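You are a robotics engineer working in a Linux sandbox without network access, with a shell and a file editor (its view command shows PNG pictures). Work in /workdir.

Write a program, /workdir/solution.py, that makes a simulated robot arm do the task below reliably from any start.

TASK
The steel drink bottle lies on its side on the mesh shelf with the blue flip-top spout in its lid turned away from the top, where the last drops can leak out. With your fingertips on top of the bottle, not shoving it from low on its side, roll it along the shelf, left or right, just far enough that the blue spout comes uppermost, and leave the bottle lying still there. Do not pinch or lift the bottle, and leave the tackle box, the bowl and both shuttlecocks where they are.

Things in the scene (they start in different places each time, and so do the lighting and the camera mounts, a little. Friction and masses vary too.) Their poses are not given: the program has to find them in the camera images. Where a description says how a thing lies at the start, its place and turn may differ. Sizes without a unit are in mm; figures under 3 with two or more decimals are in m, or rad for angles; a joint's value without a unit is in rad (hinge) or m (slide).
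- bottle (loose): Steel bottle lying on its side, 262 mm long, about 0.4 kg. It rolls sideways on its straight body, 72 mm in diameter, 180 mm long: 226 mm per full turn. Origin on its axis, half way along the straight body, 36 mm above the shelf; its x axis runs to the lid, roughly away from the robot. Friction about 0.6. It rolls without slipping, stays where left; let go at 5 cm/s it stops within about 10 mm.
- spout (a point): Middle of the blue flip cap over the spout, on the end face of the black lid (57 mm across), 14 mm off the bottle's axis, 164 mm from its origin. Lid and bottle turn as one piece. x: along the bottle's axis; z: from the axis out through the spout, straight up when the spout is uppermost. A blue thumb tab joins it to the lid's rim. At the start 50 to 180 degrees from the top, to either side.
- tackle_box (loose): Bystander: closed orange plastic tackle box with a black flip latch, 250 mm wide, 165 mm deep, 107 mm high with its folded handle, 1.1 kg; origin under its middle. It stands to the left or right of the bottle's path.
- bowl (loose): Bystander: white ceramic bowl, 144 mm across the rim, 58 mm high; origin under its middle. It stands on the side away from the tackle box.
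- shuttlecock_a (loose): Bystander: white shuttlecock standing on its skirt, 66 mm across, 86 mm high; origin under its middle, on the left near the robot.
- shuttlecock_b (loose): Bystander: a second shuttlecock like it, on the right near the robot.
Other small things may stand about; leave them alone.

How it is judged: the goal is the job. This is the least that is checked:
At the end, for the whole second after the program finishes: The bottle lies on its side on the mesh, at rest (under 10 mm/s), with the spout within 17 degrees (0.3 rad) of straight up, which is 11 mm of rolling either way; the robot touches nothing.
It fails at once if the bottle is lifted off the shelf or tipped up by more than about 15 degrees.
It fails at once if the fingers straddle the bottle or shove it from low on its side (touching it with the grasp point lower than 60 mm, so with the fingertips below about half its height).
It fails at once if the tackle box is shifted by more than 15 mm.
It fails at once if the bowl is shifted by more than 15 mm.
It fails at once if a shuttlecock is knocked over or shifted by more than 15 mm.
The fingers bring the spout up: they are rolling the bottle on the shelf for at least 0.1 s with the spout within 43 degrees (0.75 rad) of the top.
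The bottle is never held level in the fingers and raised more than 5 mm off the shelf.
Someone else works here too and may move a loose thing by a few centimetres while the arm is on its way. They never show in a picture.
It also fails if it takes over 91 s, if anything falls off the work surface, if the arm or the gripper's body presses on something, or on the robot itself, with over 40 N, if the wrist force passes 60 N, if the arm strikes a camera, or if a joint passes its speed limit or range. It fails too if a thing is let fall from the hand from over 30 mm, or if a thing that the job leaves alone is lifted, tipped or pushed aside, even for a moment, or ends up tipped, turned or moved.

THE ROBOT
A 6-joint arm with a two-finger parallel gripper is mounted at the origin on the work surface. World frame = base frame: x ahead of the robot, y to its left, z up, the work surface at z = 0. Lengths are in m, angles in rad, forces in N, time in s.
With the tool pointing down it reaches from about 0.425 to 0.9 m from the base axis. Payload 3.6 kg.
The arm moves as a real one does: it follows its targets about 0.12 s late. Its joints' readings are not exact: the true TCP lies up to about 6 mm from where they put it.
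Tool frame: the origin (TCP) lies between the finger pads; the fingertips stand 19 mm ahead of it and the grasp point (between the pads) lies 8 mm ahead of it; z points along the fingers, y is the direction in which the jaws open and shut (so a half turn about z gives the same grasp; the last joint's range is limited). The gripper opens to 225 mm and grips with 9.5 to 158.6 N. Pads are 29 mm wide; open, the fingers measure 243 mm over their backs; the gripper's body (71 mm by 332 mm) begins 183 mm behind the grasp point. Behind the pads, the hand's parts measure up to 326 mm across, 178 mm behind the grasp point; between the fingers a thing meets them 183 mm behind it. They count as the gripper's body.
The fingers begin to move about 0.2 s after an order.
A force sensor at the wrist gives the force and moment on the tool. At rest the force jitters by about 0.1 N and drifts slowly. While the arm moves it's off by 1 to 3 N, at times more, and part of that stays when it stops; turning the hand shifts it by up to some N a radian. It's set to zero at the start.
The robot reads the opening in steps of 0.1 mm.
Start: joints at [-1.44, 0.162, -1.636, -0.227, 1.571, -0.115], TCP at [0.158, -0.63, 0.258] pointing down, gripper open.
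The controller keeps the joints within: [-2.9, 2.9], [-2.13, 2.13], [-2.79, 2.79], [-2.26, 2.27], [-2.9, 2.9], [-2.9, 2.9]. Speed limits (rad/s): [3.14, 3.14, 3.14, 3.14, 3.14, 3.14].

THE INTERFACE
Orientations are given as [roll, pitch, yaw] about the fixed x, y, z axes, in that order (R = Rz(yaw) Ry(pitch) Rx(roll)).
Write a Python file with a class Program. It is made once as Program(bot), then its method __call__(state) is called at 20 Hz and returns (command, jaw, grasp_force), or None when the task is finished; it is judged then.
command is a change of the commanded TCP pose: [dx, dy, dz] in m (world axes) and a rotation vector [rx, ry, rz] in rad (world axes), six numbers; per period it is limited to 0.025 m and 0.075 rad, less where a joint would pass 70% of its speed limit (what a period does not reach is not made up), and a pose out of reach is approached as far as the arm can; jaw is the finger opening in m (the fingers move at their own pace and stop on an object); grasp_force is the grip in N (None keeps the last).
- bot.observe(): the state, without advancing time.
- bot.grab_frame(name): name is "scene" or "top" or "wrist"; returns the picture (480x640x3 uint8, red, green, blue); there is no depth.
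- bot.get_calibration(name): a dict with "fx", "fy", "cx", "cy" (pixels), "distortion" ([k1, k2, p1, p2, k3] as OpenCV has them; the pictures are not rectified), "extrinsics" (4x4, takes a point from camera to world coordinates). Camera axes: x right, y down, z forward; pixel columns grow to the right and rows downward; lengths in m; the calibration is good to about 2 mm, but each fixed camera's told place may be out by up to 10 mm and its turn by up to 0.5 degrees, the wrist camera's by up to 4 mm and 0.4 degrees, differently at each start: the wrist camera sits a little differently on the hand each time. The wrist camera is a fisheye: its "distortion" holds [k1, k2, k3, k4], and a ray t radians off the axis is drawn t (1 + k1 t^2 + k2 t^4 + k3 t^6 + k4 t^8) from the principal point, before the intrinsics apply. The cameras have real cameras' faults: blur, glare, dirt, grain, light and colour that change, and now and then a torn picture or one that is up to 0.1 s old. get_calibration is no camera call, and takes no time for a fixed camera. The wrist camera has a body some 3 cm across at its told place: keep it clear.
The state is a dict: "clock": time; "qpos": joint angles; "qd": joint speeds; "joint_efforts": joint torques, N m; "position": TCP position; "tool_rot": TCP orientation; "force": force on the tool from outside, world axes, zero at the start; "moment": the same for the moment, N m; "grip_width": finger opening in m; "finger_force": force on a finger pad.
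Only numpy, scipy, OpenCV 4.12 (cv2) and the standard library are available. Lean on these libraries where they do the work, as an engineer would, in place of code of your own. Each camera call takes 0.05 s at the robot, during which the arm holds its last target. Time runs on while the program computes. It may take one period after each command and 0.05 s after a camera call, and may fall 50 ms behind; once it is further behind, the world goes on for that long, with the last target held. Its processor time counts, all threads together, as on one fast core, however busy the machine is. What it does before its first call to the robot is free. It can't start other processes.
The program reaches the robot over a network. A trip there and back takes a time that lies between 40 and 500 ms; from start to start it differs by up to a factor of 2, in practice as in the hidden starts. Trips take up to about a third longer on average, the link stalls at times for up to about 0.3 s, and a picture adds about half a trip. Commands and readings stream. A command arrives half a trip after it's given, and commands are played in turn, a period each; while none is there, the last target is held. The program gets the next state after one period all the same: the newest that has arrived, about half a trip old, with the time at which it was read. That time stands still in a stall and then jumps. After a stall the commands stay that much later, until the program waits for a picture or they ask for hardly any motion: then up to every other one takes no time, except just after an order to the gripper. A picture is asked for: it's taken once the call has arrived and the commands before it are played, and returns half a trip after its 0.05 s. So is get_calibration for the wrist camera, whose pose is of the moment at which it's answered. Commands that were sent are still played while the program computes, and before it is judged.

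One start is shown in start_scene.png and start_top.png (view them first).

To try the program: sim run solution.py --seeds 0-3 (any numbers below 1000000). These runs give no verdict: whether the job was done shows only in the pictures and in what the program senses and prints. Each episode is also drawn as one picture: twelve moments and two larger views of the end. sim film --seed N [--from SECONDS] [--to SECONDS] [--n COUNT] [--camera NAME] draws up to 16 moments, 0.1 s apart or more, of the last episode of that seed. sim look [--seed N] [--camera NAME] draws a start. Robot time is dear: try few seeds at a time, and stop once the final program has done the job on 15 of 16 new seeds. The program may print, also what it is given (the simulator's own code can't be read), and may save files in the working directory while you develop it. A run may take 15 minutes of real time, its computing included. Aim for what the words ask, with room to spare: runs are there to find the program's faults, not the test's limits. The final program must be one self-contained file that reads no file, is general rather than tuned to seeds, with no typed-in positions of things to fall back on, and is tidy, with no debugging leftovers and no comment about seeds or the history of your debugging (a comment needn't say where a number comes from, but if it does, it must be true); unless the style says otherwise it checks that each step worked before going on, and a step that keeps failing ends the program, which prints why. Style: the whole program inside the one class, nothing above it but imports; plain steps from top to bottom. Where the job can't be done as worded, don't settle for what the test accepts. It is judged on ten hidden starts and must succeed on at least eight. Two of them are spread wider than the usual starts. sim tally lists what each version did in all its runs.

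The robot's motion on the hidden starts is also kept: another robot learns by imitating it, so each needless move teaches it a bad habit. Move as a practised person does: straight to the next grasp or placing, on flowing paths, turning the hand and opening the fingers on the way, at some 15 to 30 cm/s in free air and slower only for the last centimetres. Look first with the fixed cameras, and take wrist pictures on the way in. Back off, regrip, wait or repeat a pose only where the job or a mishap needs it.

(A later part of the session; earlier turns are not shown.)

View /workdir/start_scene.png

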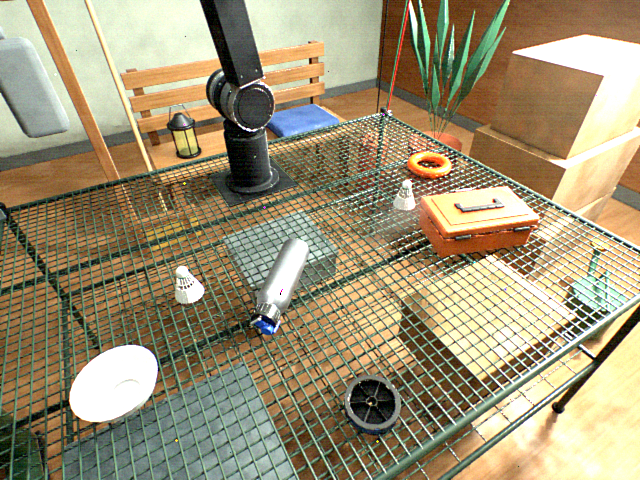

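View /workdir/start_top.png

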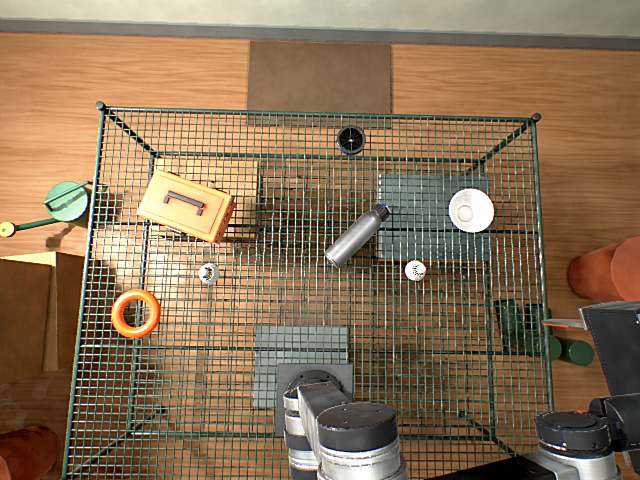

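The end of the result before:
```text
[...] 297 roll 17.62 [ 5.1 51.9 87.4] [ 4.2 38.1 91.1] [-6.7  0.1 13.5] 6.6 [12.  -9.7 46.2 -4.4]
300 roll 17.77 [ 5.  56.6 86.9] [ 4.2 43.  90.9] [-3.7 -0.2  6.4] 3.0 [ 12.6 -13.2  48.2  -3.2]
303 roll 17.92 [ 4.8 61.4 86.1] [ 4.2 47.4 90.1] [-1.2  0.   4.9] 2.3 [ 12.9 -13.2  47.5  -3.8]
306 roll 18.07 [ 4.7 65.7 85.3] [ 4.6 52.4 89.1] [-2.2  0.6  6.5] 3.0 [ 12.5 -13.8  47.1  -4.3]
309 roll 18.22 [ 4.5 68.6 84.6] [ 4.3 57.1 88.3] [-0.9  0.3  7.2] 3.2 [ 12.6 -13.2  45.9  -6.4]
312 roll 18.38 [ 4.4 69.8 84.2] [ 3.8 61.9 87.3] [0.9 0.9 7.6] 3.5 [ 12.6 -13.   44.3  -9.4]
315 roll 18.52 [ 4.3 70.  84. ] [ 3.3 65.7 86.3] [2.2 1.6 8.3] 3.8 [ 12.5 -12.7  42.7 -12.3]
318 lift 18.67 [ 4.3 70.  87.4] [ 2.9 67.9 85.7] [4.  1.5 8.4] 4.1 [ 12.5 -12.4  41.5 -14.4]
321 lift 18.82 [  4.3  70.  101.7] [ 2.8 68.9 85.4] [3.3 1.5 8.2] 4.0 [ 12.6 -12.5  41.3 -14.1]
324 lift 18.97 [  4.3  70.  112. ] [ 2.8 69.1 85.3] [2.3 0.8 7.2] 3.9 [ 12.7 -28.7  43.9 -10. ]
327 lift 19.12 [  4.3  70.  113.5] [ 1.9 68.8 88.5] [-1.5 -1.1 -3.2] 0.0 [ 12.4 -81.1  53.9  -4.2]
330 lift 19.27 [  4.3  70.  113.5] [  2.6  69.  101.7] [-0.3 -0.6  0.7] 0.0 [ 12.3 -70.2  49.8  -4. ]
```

View /workdir/pics/film_19_1.png

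```bash
cd /workdir; for s in $(seq 20 54); do sim look --seed $s --camera top; done | sed 's/picture: //' > ex/looks.txt; python3 - <<'E'
import cv2,numpy as np
a=[cv2.resize(cv2.imread(f.strip())[110:330,125:515],None,fx=1,fy=1) for f in open('ex/looks.txt')]
for i,x in enumerate(a): cv2.putText(x,str(20+i),(5,20),0,.7,(0,0,255),2)
cv2.imwrite('s.png',np.vstack([np.hstack(a[i:i+5]) for i in range(0,35,5)]))
E
```

View /workdir/s.png

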